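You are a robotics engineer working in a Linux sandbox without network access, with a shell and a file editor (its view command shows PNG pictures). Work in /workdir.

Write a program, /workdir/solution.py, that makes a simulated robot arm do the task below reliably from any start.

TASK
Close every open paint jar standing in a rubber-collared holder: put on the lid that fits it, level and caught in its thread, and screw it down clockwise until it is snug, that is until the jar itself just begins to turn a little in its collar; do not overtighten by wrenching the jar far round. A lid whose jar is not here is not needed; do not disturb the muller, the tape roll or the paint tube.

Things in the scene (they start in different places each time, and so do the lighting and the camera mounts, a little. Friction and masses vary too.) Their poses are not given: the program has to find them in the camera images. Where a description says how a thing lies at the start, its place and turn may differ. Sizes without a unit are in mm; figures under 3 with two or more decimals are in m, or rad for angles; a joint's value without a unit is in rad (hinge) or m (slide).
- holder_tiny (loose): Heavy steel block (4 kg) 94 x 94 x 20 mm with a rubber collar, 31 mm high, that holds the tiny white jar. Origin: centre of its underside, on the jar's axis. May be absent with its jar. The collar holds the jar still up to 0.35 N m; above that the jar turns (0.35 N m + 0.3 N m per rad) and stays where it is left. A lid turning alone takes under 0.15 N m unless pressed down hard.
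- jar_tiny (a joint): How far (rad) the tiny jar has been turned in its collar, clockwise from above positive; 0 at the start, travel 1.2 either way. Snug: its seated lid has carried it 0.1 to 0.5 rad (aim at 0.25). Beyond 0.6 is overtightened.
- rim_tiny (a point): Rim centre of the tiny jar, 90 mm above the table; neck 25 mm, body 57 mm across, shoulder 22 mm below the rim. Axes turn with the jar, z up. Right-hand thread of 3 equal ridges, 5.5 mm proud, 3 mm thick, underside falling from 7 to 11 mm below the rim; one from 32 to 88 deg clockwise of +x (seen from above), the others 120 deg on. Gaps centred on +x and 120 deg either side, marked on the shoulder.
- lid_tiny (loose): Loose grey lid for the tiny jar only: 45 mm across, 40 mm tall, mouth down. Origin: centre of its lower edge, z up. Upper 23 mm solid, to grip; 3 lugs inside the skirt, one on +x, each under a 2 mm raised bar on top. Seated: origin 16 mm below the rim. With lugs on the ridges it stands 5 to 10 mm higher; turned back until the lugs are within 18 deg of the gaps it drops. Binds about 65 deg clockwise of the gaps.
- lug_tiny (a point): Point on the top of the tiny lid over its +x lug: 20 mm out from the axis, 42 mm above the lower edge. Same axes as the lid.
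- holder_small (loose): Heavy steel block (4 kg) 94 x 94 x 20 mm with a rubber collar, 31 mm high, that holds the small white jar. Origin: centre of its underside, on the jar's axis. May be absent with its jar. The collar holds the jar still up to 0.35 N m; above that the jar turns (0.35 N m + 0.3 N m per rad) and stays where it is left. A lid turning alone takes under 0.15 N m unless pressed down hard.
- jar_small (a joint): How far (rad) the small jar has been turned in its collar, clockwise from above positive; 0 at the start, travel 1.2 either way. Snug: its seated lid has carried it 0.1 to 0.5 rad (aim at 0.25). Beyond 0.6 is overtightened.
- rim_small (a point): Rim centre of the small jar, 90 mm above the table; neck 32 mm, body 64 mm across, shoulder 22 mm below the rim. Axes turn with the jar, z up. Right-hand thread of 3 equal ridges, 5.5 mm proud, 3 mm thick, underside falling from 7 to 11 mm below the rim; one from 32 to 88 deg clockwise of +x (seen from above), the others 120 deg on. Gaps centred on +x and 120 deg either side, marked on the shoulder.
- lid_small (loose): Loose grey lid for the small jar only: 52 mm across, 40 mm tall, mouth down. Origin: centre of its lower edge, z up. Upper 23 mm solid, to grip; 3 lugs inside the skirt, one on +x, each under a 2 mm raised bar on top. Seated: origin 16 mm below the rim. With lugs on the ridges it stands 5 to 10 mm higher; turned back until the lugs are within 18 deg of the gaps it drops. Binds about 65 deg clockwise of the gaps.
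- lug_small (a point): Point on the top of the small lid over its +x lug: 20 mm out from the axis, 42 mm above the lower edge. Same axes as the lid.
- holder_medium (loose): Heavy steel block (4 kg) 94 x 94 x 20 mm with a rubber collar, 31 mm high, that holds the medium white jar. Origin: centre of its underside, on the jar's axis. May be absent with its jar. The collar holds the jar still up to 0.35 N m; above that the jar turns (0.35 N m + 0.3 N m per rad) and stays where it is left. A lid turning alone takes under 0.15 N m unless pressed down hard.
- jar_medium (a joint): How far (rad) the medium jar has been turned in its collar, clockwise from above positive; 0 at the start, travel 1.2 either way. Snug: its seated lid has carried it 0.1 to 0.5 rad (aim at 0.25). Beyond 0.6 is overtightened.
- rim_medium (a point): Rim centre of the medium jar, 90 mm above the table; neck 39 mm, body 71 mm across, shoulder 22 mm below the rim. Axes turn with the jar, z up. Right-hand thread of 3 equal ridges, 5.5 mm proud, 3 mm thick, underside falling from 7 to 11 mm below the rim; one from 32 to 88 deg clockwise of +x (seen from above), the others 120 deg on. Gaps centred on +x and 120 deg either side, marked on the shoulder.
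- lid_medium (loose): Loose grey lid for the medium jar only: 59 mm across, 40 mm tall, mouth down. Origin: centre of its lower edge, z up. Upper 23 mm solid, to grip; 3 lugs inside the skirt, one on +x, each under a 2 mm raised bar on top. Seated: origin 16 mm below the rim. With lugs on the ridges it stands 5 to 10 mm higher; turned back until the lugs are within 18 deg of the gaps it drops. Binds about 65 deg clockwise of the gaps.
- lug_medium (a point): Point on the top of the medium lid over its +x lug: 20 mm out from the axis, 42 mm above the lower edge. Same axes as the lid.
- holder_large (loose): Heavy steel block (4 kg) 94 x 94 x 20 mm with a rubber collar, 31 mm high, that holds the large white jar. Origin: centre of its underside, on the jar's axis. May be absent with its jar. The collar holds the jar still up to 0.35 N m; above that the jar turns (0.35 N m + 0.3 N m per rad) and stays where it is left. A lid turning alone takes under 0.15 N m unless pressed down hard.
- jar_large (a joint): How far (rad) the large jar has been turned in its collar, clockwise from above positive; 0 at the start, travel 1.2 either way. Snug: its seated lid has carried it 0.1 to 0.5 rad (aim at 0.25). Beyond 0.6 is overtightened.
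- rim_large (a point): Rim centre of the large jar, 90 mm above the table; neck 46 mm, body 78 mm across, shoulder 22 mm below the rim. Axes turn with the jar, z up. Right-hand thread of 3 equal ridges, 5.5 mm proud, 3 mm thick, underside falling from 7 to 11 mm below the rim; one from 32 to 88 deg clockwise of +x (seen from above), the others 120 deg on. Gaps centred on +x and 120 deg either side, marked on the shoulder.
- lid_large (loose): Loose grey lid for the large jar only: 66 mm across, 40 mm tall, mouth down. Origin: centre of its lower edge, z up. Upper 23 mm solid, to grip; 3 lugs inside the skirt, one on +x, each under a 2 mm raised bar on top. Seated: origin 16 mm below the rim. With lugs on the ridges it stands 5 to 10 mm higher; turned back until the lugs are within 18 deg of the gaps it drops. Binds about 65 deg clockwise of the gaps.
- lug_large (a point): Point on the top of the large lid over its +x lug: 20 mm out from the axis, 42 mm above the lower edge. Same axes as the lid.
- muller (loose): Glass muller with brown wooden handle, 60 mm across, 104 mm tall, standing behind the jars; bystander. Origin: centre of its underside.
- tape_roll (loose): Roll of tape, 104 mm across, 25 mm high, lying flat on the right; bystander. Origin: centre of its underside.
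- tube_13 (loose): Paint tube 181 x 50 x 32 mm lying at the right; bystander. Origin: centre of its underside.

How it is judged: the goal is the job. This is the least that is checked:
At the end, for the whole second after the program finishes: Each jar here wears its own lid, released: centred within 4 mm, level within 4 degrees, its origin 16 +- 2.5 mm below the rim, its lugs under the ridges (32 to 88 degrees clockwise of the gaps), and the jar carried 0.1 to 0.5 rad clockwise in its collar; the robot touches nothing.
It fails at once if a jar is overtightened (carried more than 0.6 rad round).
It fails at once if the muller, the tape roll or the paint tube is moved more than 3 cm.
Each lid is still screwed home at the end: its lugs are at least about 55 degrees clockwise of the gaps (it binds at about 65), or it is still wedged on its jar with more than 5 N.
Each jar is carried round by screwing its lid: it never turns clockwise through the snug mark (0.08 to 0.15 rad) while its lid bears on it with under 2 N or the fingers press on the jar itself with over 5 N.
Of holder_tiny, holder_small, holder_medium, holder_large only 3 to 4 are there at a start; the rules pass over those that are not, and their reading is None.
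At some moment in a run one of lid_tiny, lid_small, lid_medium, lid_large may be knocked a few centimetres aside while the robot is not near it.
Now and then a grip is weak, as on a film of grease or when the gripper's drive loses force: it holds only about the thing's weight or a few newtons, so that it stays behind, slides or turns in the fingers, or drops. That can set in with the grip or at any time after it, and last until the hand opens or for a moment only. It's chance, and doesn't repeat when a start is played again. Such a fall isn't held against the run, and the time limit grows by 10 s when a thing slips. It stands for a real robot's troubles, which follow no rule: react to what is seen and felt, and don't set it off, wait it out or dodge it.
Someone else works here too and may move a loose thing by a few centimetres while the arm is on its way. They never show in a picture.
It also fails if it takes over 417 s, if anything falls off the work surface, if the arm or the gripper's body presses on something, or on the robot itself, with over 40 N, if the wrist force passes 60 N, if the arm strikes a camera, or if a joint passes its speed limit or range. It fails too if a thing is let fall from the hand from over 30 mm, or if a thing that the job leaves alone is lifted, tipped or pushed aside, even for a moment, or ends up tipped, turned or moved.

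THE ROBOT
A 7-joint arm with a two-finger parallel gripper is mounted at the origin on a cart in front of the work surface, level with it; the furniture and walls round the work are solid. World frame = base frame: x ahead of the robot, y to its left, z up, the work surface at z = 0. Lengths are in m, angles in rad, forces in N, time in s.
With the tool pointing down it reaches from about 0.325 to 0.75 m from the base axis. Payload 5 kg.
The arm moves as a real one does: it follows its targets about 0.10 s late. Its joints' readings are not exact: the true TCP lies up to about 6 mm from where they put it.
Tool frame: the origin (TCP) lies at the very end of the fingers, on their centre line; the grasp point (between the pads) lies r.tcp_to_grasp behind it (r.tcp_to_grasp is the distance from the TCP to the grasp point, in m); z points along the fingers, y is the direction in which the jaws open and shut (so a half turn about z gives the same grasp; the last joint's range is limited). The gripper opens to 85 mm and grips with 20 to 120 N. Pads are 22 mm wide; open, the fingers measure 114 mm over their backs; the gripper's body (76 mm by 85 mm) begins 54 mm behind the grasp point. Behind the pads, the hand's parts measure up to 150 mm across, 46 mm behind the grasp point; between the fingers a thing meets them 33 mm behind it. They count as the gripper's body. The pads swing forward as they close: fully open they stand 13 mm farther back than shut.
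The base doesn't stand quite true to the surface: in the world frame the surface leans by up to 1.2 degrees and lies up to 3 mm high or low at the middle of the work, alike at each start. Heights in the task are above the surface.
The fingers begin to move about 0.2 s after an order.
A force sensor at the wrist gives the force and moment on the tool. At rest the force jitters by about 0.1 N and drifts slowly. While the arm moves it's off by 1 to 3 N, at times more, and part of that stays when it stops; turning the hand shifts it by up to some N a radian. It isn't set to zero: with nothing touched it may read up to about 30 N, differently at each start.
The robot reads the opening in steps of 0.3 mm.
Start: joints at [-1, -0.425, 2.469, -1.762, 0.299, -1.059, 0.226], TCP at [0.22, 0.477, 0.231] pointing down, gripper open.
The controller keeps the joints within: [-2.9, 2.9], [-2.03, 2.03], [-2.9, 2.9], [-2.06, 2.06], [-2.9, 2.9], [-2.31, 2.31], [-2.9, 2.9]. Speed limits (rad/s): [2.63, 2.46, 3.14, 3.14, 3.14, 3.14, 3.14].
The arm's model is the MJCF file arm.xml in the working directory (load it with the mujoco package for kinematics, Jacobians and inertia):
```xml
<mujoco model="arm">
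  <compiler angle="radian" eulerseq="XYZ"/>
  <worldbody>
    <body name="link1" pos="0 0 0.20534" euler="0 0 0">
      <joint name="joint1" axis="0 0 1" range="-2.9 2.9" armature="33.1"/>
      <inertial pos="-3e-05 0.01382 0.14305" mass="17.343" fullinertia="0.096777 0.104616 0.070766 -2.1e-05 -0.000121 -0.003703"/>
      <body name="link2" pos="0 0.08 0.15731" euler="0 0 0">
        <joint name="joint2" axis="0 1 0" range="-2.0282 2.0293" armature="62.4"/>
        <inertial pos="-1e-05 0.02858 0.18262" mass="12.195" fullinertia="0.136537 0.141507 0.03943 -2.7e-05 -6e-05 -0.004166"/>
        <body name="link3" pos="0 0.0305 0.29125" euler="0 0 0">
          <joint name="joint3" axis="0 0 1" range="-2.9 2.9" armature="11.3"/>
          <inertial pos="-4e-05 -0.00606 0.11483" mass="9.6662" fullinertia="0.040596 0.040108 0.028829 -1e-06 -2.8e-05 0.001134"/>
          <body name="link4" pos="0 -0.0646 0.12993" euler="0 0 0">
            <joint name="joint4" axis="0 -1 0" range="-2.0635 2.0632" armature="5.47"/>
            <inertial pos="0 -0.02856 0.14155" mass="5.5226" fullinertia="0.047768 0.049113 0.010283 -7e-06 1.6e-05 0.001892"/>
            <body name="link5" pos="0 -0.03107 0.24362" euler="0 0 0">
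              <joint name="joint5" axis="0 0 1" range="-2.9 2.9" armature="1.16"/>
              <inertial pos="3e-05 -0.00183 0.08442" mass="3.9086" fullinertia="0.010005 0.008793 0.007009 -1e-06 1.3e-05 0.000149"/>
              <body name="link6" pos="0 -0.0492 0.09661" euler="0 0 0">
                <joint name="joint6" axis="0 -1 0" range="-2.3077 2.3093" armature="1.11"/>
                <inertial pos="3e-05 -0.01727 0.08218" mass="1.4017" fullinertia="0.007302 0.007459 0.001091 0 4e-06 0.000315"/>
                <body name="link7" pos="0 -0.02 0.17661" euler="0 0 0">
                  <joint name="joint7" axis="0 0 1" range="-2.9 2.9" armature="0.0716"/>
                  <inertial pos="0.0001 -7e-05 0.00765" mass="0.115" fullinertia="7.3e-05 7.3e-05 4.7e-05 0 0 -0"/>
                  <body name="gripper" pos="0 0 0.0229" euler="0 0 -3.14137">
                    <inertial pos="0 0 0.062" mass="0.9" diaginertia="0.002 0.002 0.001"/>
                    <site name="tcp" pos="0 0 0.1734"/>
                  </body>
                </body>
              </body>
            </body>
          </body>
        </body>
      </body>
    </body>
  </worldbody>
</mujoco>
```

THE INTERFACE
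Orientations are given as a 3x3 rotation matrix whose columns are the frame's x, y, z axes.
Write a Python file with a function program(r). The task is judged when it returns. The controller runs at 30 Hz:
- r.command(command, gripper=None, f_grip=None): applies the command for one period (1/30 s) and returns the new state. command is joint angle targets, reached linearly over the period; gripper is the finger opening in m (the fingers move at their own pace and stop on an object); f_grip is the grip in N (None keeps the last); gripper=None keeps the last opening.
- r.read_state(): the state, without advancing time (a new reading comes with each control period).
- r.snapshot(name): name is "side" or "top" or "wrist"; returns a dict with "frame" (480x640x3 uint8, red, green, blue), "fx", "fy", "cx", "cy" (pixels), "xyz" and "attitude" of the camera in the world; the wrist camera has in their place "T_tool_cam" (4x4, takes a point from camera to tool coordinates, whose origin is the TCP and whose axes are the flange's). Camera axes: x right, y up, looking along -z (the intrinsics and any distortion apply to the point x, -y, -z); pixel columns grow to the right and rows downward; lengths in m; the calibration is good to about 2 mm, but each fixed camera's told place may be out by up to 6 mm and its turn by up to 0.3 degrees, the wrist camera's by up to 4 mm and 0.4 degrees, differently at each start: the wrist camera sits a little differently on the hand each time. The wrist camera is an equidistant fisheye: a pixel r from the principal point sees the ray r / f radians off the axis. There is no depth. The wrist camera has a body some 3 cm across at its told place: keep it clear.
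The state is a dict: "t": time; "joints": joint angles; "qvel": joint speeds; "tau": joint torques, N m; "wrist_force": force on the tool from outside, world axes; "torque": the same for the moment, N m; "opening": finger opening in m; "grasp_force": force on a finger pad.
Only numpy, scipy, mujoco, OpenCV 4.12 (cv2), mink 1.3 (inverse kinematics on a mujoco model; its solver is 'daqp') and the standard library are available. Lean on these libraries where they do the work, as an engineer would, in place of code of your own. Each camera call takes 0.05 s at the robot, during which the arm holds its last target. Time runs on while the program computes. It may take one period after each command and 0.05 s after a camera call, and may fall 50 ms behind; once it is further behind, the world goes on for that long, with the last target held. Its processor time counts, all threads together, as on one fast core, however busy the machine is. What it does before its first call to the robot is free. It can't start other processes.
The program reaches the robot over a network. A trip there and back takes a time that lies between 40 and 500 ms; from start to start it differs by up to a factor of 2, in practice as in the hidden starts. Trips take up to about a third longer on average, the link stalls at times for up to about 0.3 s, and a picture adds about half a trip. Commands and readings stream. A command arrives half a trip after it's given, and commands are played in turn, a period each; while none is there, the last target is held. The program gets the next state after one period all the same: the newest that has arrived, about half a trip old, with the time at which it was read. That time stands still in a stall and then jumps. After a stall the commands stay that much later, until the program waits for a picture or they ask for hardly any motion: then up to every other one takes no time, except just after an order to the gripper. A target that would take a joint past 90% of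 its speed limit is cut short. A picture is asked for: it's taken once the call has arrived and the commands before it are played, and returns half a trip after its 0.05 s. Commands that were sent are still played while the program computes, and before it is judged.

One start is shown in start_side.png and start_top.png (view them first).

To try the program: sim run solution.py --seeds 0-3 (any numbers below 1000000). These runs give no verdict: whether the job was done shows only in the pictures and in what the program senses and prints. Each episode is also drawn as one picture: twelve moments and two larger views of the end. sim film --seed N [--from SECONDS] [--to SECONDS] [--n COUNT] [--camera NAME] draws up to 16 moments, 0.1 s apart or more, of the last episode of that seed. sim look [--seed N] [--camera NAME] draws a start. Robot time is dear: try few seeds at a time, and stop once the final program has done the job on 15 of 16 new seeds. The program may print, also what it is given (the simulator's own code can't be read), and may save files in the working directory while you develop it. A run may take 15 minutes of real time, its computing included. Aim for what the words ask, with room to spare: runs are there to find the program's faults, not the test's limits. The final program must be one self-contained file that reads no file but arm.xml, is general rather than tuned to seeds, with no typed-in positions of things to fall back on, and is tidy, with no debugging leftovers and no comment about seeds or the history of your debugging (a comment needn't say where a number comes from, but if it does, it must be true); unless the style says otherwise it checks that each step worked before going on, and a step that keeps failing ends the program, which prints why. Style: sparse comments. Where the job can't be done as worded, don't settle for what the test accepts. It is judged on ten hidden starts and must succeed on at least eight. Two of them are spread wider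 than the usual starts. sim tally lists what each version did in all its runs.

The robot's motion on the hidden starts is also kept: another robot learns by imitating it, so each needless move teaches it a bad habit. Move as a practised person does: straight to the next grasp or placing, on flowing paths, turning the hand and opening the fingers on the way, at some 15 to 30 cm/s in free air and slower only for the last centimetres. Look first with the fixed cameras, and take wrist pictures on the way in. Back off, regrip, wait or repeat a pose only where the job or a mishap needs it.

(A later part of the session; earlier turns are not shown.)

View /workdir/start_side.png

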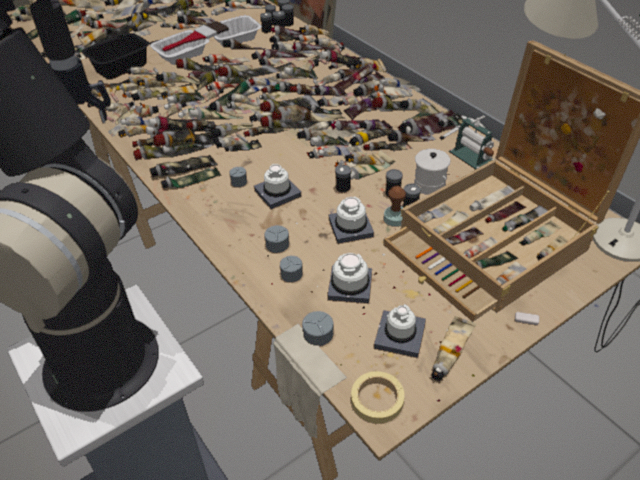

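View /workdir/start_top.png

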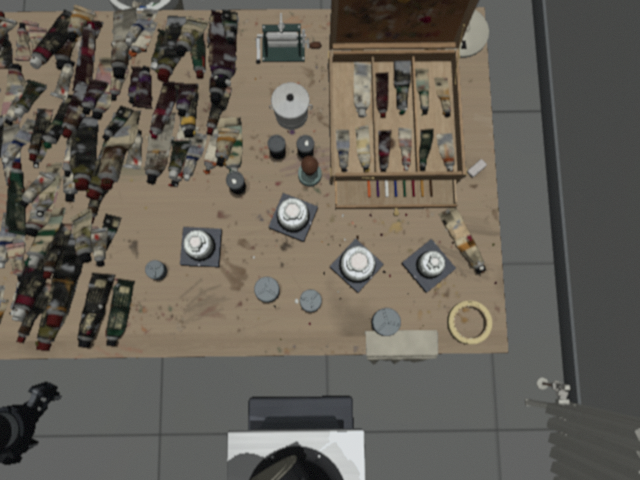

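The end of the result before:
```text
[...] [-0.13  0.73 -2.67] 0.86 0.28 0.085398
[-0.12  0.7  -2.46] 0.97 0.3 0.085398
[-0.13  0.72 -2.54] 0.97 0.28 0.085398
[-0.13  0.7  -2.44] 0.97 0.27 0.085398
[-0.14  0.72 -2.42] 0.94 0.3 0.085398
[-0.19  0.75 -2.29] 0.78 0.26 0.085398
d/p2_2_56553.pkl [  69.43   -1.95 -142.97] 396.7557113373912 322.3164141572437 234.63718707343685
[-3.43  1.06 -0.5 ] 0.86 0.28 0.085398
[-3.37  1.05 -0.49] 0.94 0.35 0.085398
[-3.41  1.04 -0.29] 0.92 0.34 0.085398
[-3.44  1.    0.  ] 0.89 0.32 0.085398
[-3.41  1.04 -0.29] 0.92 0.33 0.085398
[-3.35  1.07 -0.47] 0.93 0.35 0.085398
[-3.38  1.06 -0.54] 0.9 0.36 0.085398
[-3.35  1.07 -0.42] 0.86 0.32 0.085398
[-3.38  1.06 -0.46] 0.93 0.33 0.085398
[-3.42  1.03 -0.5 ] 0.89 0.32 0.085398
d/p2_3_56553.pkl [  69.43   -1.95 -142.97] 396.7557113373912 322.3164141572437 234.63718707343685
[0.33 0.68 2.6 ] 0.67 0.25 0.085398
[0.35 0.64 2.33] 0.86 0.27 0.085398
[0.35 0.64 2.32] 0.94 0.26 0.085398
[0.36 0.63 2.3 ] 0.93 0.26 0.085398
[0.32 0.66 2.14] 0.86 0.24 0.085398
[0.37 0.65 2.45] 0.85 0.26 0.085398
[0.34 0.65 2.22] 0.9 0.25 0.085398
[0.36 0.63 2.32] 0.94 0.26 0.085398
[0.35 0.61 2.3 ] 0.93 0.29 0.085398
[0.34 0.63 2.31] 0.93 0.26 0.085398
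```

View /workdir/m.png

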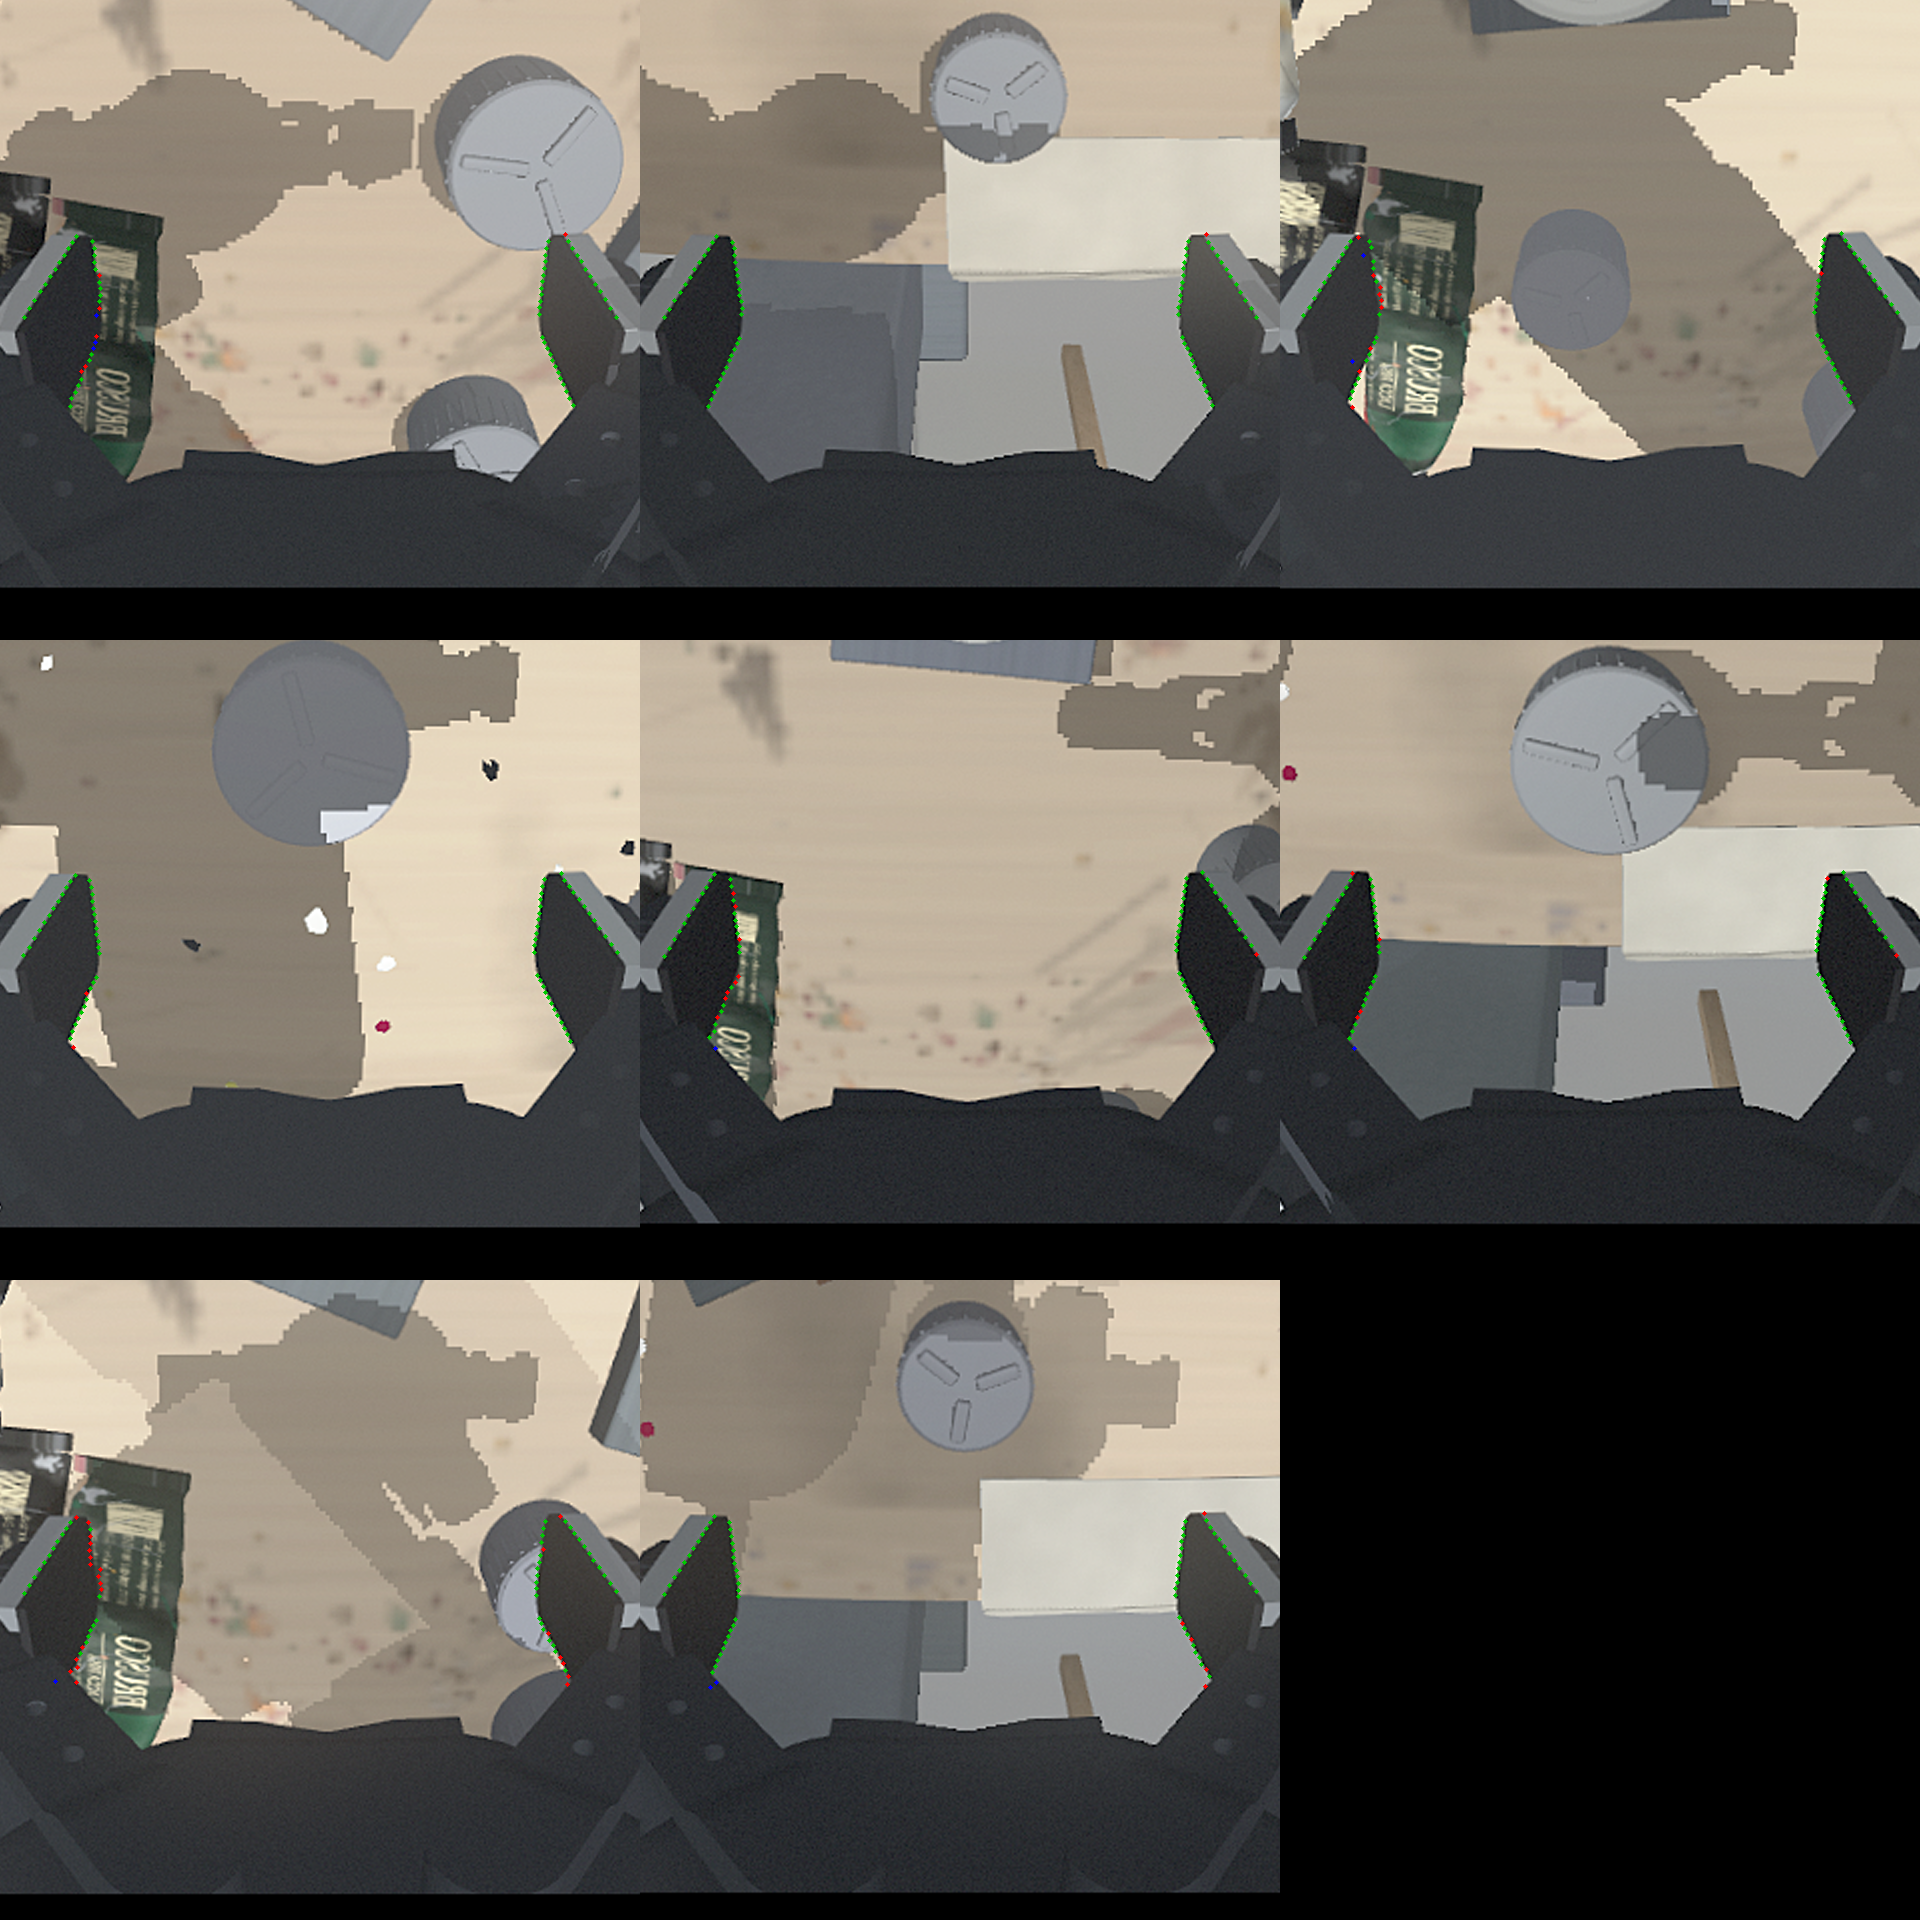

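```bash
cd /workdir; cat > a7.py <<'E'
exec(open('a6.py').read().split('for f in')[0])
allp=[]
for f in sorted(glob.glob('d/p2*')):
    o,P,L=pickle.load(open(f,'rb'));print(f)
    a=P[4][0];v=View(a,a['T_tool_cam']);c,g,e=fit(v,pads(v),[0,0,0],[.01]*3,(14,5,2,2));C=a['T_tool_cam'].copy();C[:3,3]-=c
    pts=[]
    for k,(a,s,q,tag) in enumerate(P):
        v=View(a,fkT(s['joints'])@C);p=np.r_[tag[2][:2],0]
        if tag[0]=='jar':
            D=np.array([.057,.064,.071,.078]);D=D[abs(D-.004-2*tag[2][2]).argmin()]
            x,g,e=fit(v,lambda x:[(v.light,.25,*cylinder(v,x,D/2,.035,.0605))],p,[.02]*3,(25,8,2,2))
            ys=np.linspace(0,np.pi/2,30);sc=[(sample(v.cool,v.project(square(.044,.02,y)[0]+x)[None])-sample(v.cool,v.project(square(.05,.02,y)[0]+x)[None])).mean() for y in ys]
            y,g2,e2=fit(v,lambda x:[(v.cool,.15,square(.047,.02,x[3])[0]+x[:3],square(.047,.02,x[3])[1])],np.r_[x,ys[np.argmax(sc)]],[.02]*3+[.3],(8,3,2,2),dbg)
            print(' jar',tag[1],D,'top',tag[2]*1e3,x*1e3,round(g,2),round(e,2),'sq-circ',(y[:3]-x)*1e3,np.degrees(y[3]).round(1),round(g2,2),'err',(fkT(q)-fkT(s['joints']))[:3,3]*1e3);pts.append(y[:3])
        else:
            x,g,e=fit(v,lambda x:[(v.cool,.07,*cylinder(v,np.r_[x[:2],0],x[2],0,.04))],np.r_[p[:2],.028],[.02]*3,(40,20,8,2,2))
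            D=np.array([.045,.052,.059,.066]);D=D[abs(D-2*x[2]).argmin()];r=x[2]
            x,g,e=fit(v,lambda x:[(v.cool,.07,*cylinder(v,x,D/2,0,.04))],np.r_[x[:2],0],[.02]*3,(8,2,2))
            print(' lid',D,round(2e3*r,1),'top',tag[2]*1e3,x*1e3,round(g,2),round(e,2))
    allp+=pts
A=np.array(allp);print(np.linalg.lstsq(np.c_[A[:,0]-.55,A[:,1],np.ones(len(A))],A[:,2])[0]*1e3)
show(dbg,cols=6,sz=330)
E
python a7.py
```

View /workdir/m.png

```text
d/p2_0_56553.pkl
 jar 0 0.057 top [637.35 318.34  27.04] [643.36 307.55  -4.16] 0.92 0.26 sq-circ [ 0.79 -0.11  1.54] 56.7 0.79 err [-0.01  0.13  0.12]
 jar 1 0.064 top [489.23 150.2   29.84] [494.39 138.67  -5.56] 0.93 0.25 sq-circ [0.66 0.06 1.97] 61.1 0.82 err [-0.09  0.09 -0.09]
 jar 1 0.064 top [489.23 150.2   29.84] [493.76 138.66  -5.38] 0.96 0.23 sq-circ [0.76 0.07 1.68] 61.1 0.82 err [ 0.03 -0.    0.04]
 jar 1 0.064 top [489.23 150.2   29.84] [493.52 138.14  -5.22] 0.79 0.24 sq-circ [ 0.8  -0.21  0.47] 61.1 0.95 err [-0.04 -0.07 -0.17]
 jar 2 0.071 top [592.72  12.83  33.31] [596.15   0.4   -2.62] 0.97 0.23 sq-circ [ 0.73 -0.11  0.98] 25.1 0.79 err [-0.05  0.09 -0.13]
 lid 0.052 51.6 top [ 520.48 -252.76   26.41] [ 522.93 -266.09   -1.59] 0.78 0.3
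 lid 0.045 43.9 top [ 399.13 -178.62   23.46] [ 401.96 -192.     -5.8 ] 0.83 0.3
 lid 0.066 64.7 top [538.7  250.9   32.62] [545.37 239.92  -4.78] 0.79 0.28
 lid 0.059 57.0 top [391.73 257.86  29.41] [398.43 248.4   -7.8 ] 0.74 0.29
d/p2_1_56553.pkl
 jar 0 0.078 top [621.78 340.29  36.86] [624.71 340.28  -3.09] 0.76 0.2 sq-circ [ 0.91 -0.49 -0.43] 4.2 0.74 err [-0.01  0.11  0.12]
 jar 1 0.057 top [678.07  53.67  26.36] [676.91  52.8   -2.03] 0.89 0.26 sq-circ [ 1.18 -0.85  1.58] 68.1 0.94 err [-0.    0.1   0.06]
 jar 1 0.057 top [678.07  53.67  26.36] [676.22  52.4   -2.48] 0.96 0.25 sq-circ [ 1.21 -0.53  1.23] 68.0 0.98 err [-0.04 -0.05 -0.04]
 jar 1 0.057 top [678.07  53.67  26.36] [676.13  52.02  -2.29] 0.97 0.2 sq-circ [ 0.8  -0.69 -0.11] 68.1 1.0 err [0.01 0.04 0.05]
 jar 2 0.071 top [ 477.68 -287.91   33.15] [ 473.38 -285.71   -1.73] 0.76 0.16 sq-circ [ 0.79 -0.52 -1.06] 24.1 0.89 err [ 0.01 -0.08  0.1 ]
 lid 0.052 50.8 top [ 446.14 -167.82   24.12] [ 444.08 -167.58   -5.56] 0.75 0.24
 lid 0.066 64.8 top [537.28  -6.32  30.12] [535.83  -6.29  -4.39] 0.81 0.26
 lid 0.059 57.1 top [393.2  205.55  27.82] [396.09 207.98  -7.68] 0.99 0.22
 lid 0.045 43.3 top [485.5  324.06  20.29] [476.57 347.65  -7.73] 0.97 0.22
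d/p2_2_56553.pkl
 jar 0 0.057 top [653.01 312.94  27.81] [649.6  305.54  -2.99] 0.93 0.26 sq-circ [ 1.08 -0.57  0.01] 84.6 0.82 err [-0.01  0.1   0.11]
 jar 1 0.071 top [624.89 110.48  33.77] [618.64 102.87  -2.26] 0.89 0.23 sq-circ [ 0.94 -0.41  0.31] 8.3 0.94 err [ 0.04 -0.12 -0.02]
 jar 1 0.071 top [624.89 110.48  33.77] [619.45 102.    -2.1 ] 0.93 0.21 sq-circ [ 1.05 -0.5   0.07] 8.3 0.88 err [-0.04 -0.05 -0.01]
 jar 1 0.071 top [624.89 110.48  33.77] [619.53 102.63  -3.65] 0.93 0.23 sq-circ [ 1.19 -0.24  0.75] 8.4 0.91 err [ 0.04 -0.3  -0.01]
 jar 2 0.064 top [601.69 -37.99  30.26] [594.93 -46.04  -1.43] 0.93 0.22 sq-circ [ 0.95 -0.49  0.02] 82.3 0.82 err [ 0.    0.12 -0.07]
 jar 3 0.078 top [ 528.91 -226.1    36.93] [ 520.98 -233.16   -1.64] 0.85 0.32 sq-circ [ 1.06 -0.56  0.66] 66.5 0.64 err [-0.   -0.04  0.03]
 lid 0.066 64.6 top [ 422.49 -160.45   32.04] [ 414.68 -167.21   -5.01] 0.79 0.29
 lid 0.059 58.0 top [458.07  11.43  28.81] [453.04   3.83  -3.82] 0.82 0.26
 lid 0.045 43.6 top [516.51 192.77  21.59] [529.6  177.05  -7.28] 0.75 0.36
 lid 0.052 50.5 top [369.12 245.72  23.95] [366.89 239.65  -6.63] 0.78 0.28
d/p2_3_56553.pkl
 jar 0 0.057 top [621.85 335.4   26.07] [628.42 330.37  -7.03] 0.94 0.22 sq-circ [ 0.51 -0.2   4.07] 67.6 0.98 err [0.03 0.02 0.12]
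 jar 1 0.071 top [551.9  170.32  32.85] [558.77 165.03  -3.81] 0.97 0.21 sq-circ [ 0.92 -0.38  1.1 ] 74.7 0.98 err [ 0.11 -0.03  0.2 ]
 jar 1 0.071 top [551.9  170.32  32.85] [558.15 164.81  -4.54] 0.96 0.26 sq-circ [ 0.58 -0.15  1.26] 74.8 0.95 err [ 0.01 -0.01  0.01]
 jar 1 0.071 top [551.9  170.32  32.85] [557.95 164.19  -4.65] 0.93 0.19 sq-circ [ 0.55 -0.39  1.08] 74.8 0.99 err [-0.11 -0.09 -0.23]
 jar 2 0.078 top [504.   -90.06  36.4 ] [509.16 -96.34  -2.63] 0.81 0.27 sq-circ [ 0.48 -0.34 -0.15] 22.1 0.79 err [-0.01  0.01 -0.02]
 jar 3 0.064 top [ 561.64 -279.31   29.6 ] [ 565.22 -285.27   -2.31] 0.96 0.22 sq-circ [ 0.63 -0.19  1.96] 57.7 0.96 err [-0.39 -0.81  0.23]
 lid 0.045 42.8 top [ 420.99 -160.88   20.17] [ 422.96 -165.77  -11.58] 0.79 0.27
 lid 0.059 58.4 top [483.57  13.68  30.68] [490.36   8.53  -2.24] 0.86 0.33
 lid 0.066 64.2 top [368.76 220.14  31.84] [375.56 216.07  -6.58] 0.81 0.28
 lid 0.052 50.9 top [463.81 241.53  26.53] [471.   238.31  -4.91] 0.85 0.3
[13.05 -5.32 -2.53]
```

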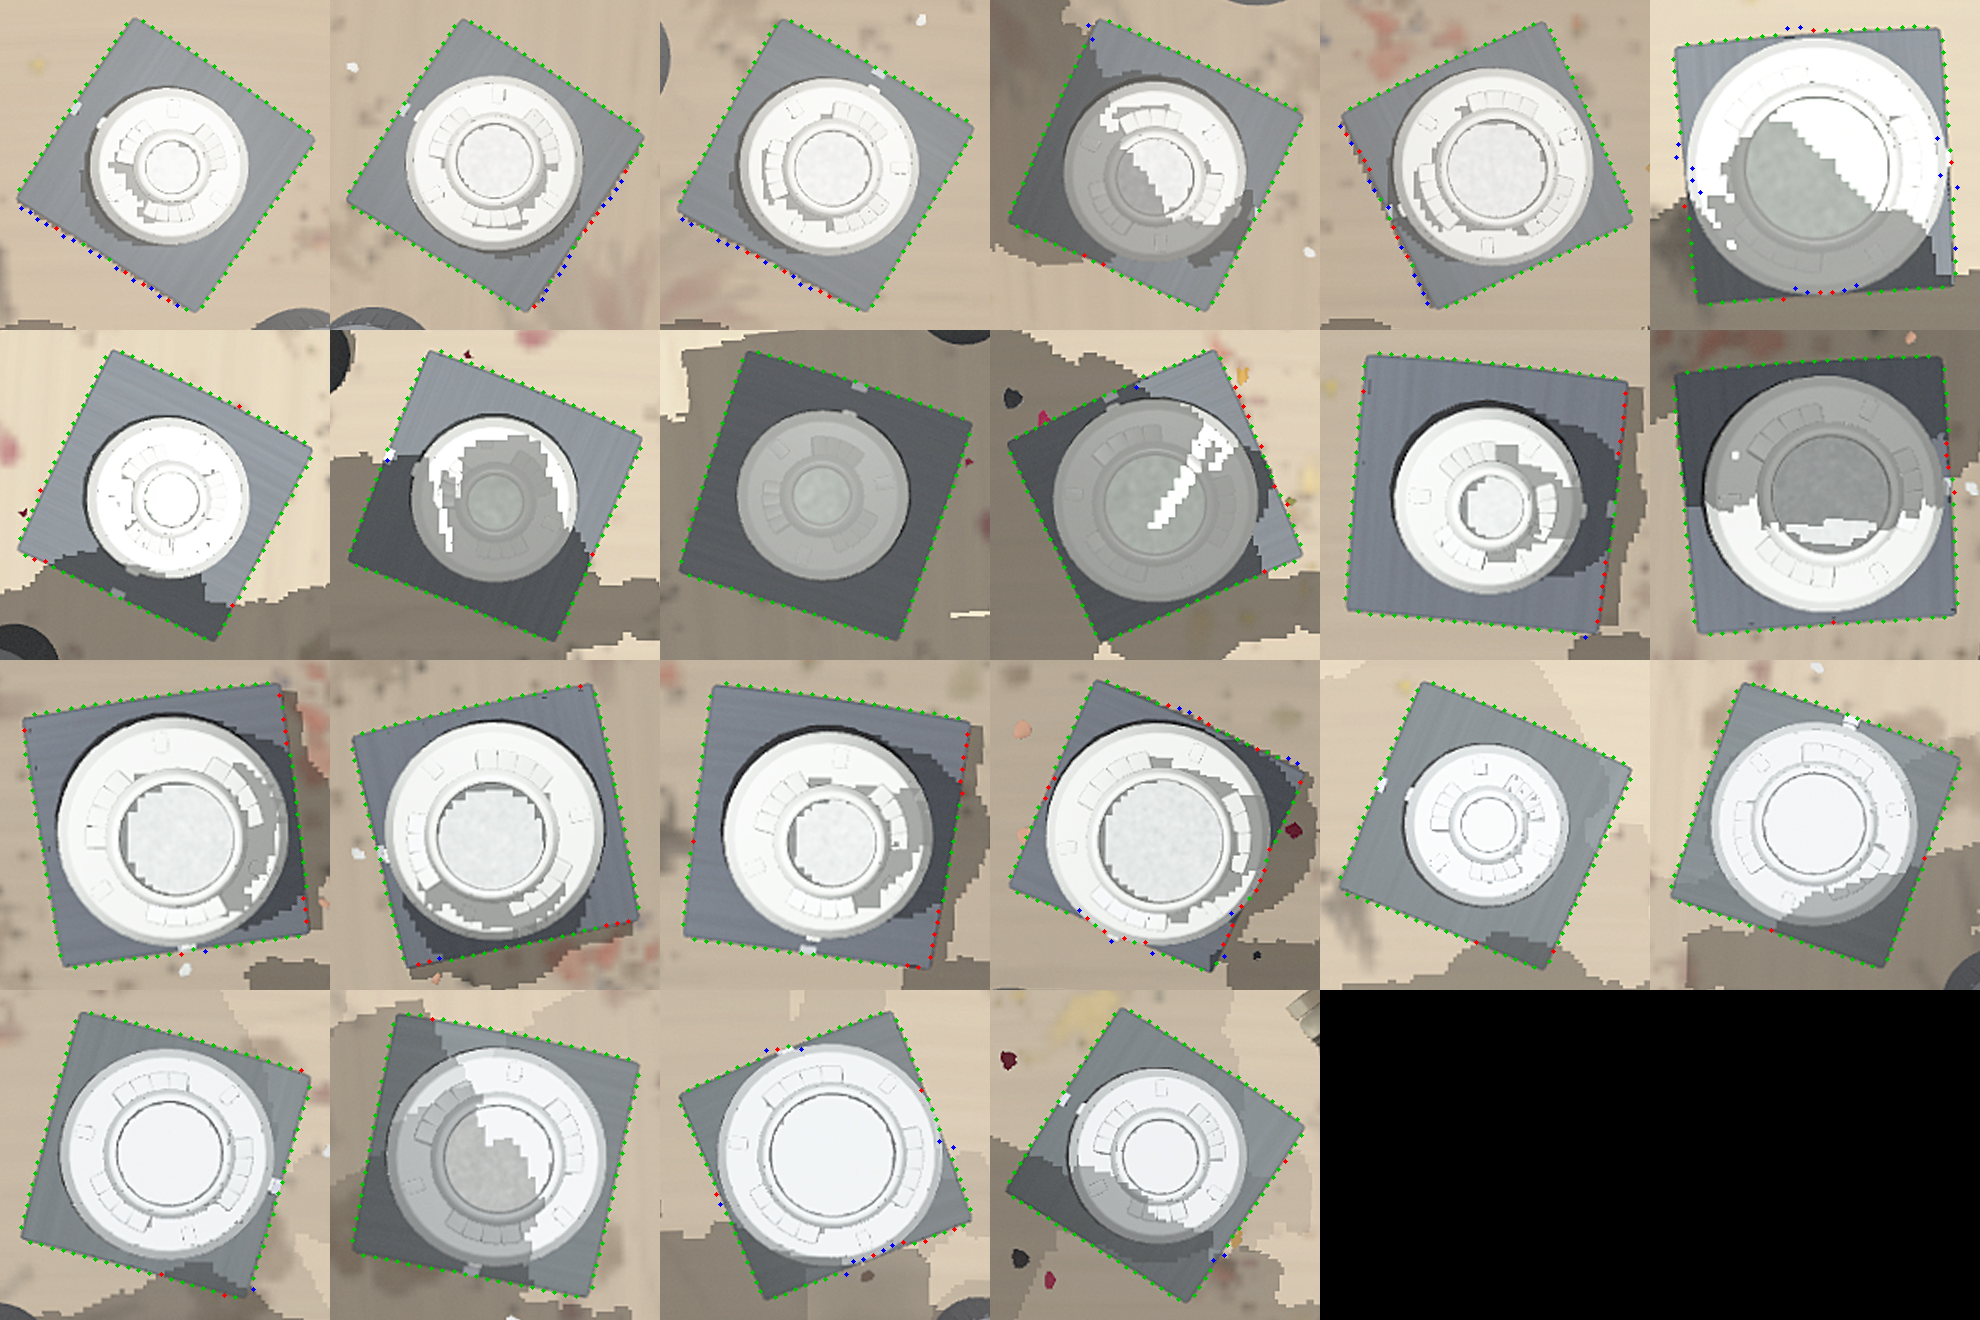

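```bash
cd /workdir; cat > a8.py <<'E'
exec(open('a6.py').read().split('for f in')[0])
P,L=pickle.load(open('d/p1.pkl','rb'))
a=P[8][0];v=View(a,a['T_tool_cam']);c,g,e=fit(v,pads(v),[0,0,0],[.01]*3,(14,5,2,2));C=a['T_tool_cam'].copy();C[:3,3]-=c;print(c*1e3)
S=np.eye(4);S[:3,:3]=Rotation.from_rotvec([-.007,-.017,0]).as_matrix()
for dr,zt in ((0,.04),(.0005,.04),(.0005,.039),(.0005,.038),(.0007,.039),(.0003,.038),(0,.038)):
    print(dr,zt)
    for i in (8,9,10):
        v=View(P[i][0],np.linalg.inv(S)@fkT(P[i][1]['joints'])@C)
        x,g,e=fit(v,lambda x:[(v.cool,.07,*cylinder(v,x,.0295-dr,0,zt))],[.465,-.007,-.01],[.02]*3,(20,8,2,2));print('  ',x*1e3,round(g,2),round(e,2))
A=[]
def crop(fr,u,v,h):return cv2.resize(fr[v-h:v+h,u-h:u+h,::-1],(640,640),interpolation=cv2.INTER_CUBIC)
A=[crop(P[10][0]['frame'],580,360,58),crop(P[9][0]['frame'],570,330,65),crop(P[7][0]['frame'],115,165,60)]
o,P,L=pickle.load(open(sorted(glob.glob('d/p2*'))[0],'rb'))
B=[crop(P[0][0]['frame'],415,265,60),crop(P[2][0]['frame'],322,140,80),crop(P[2][0]['frame'],100,100,90)]
cv2.imwrite('m.png',np.vstack([np.hstack(A),np.hstack(B)]))
E
python a8.py
```

View /workdir/m.png

```text
[-2.5   1.84 -1.95]
0 0.04
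   [465.41  -9.51 -13.87] 0.94 0.24
   [465.63  -7.93 -14.02] 0.94 0.29
   [466.51  -8.09 -12.76] 0.88 0.36
0.0005 0.04
   [466.61  -9.4  -10.17] 0.96 0.29
   [466.74  -7.83 -11.36] 0.89 0.28
   [467.87  -8.04 -10.72] 0.69 0.32
0.0005 0.039
   [466.8   -9.39  -8.79] 0.96 0.24
   [467.06  -7.84  -9.87] 0.96 0.27
   [467.91  -7.97  -9.64] 0.94 0.36
0.0005 0.038
   [466.98  -9.37  -7.44] 0.96 0.22
   [467.34  -7.84  -8.45] 0.97 0.21
   [468.23  -7.97  -8.32] 0.97 0.25
0.0007 0.039
   [467.29  -9.35  -7.28] 0.94 0.24
   [467.49  -7.79  -8.84] 0.94 0.28
   [468.34  -7.93  -8.92] 0.88 0.35
0.0003 0.038
   [466.5   -9.41  -8.93] 0.96 0.21
   [466.88  -7.87  -9.55] 0.97 0.2
   [467.8   -8.01  -9.05] 0.97 0.22
0 0.038
   [465.77  -9.47 -11.17] 0.96 0.19
   [466.18  -7.93 -11.21] 0.97 0.17
   [467.15  -8.07 -10.12] 0.99 0.19
```

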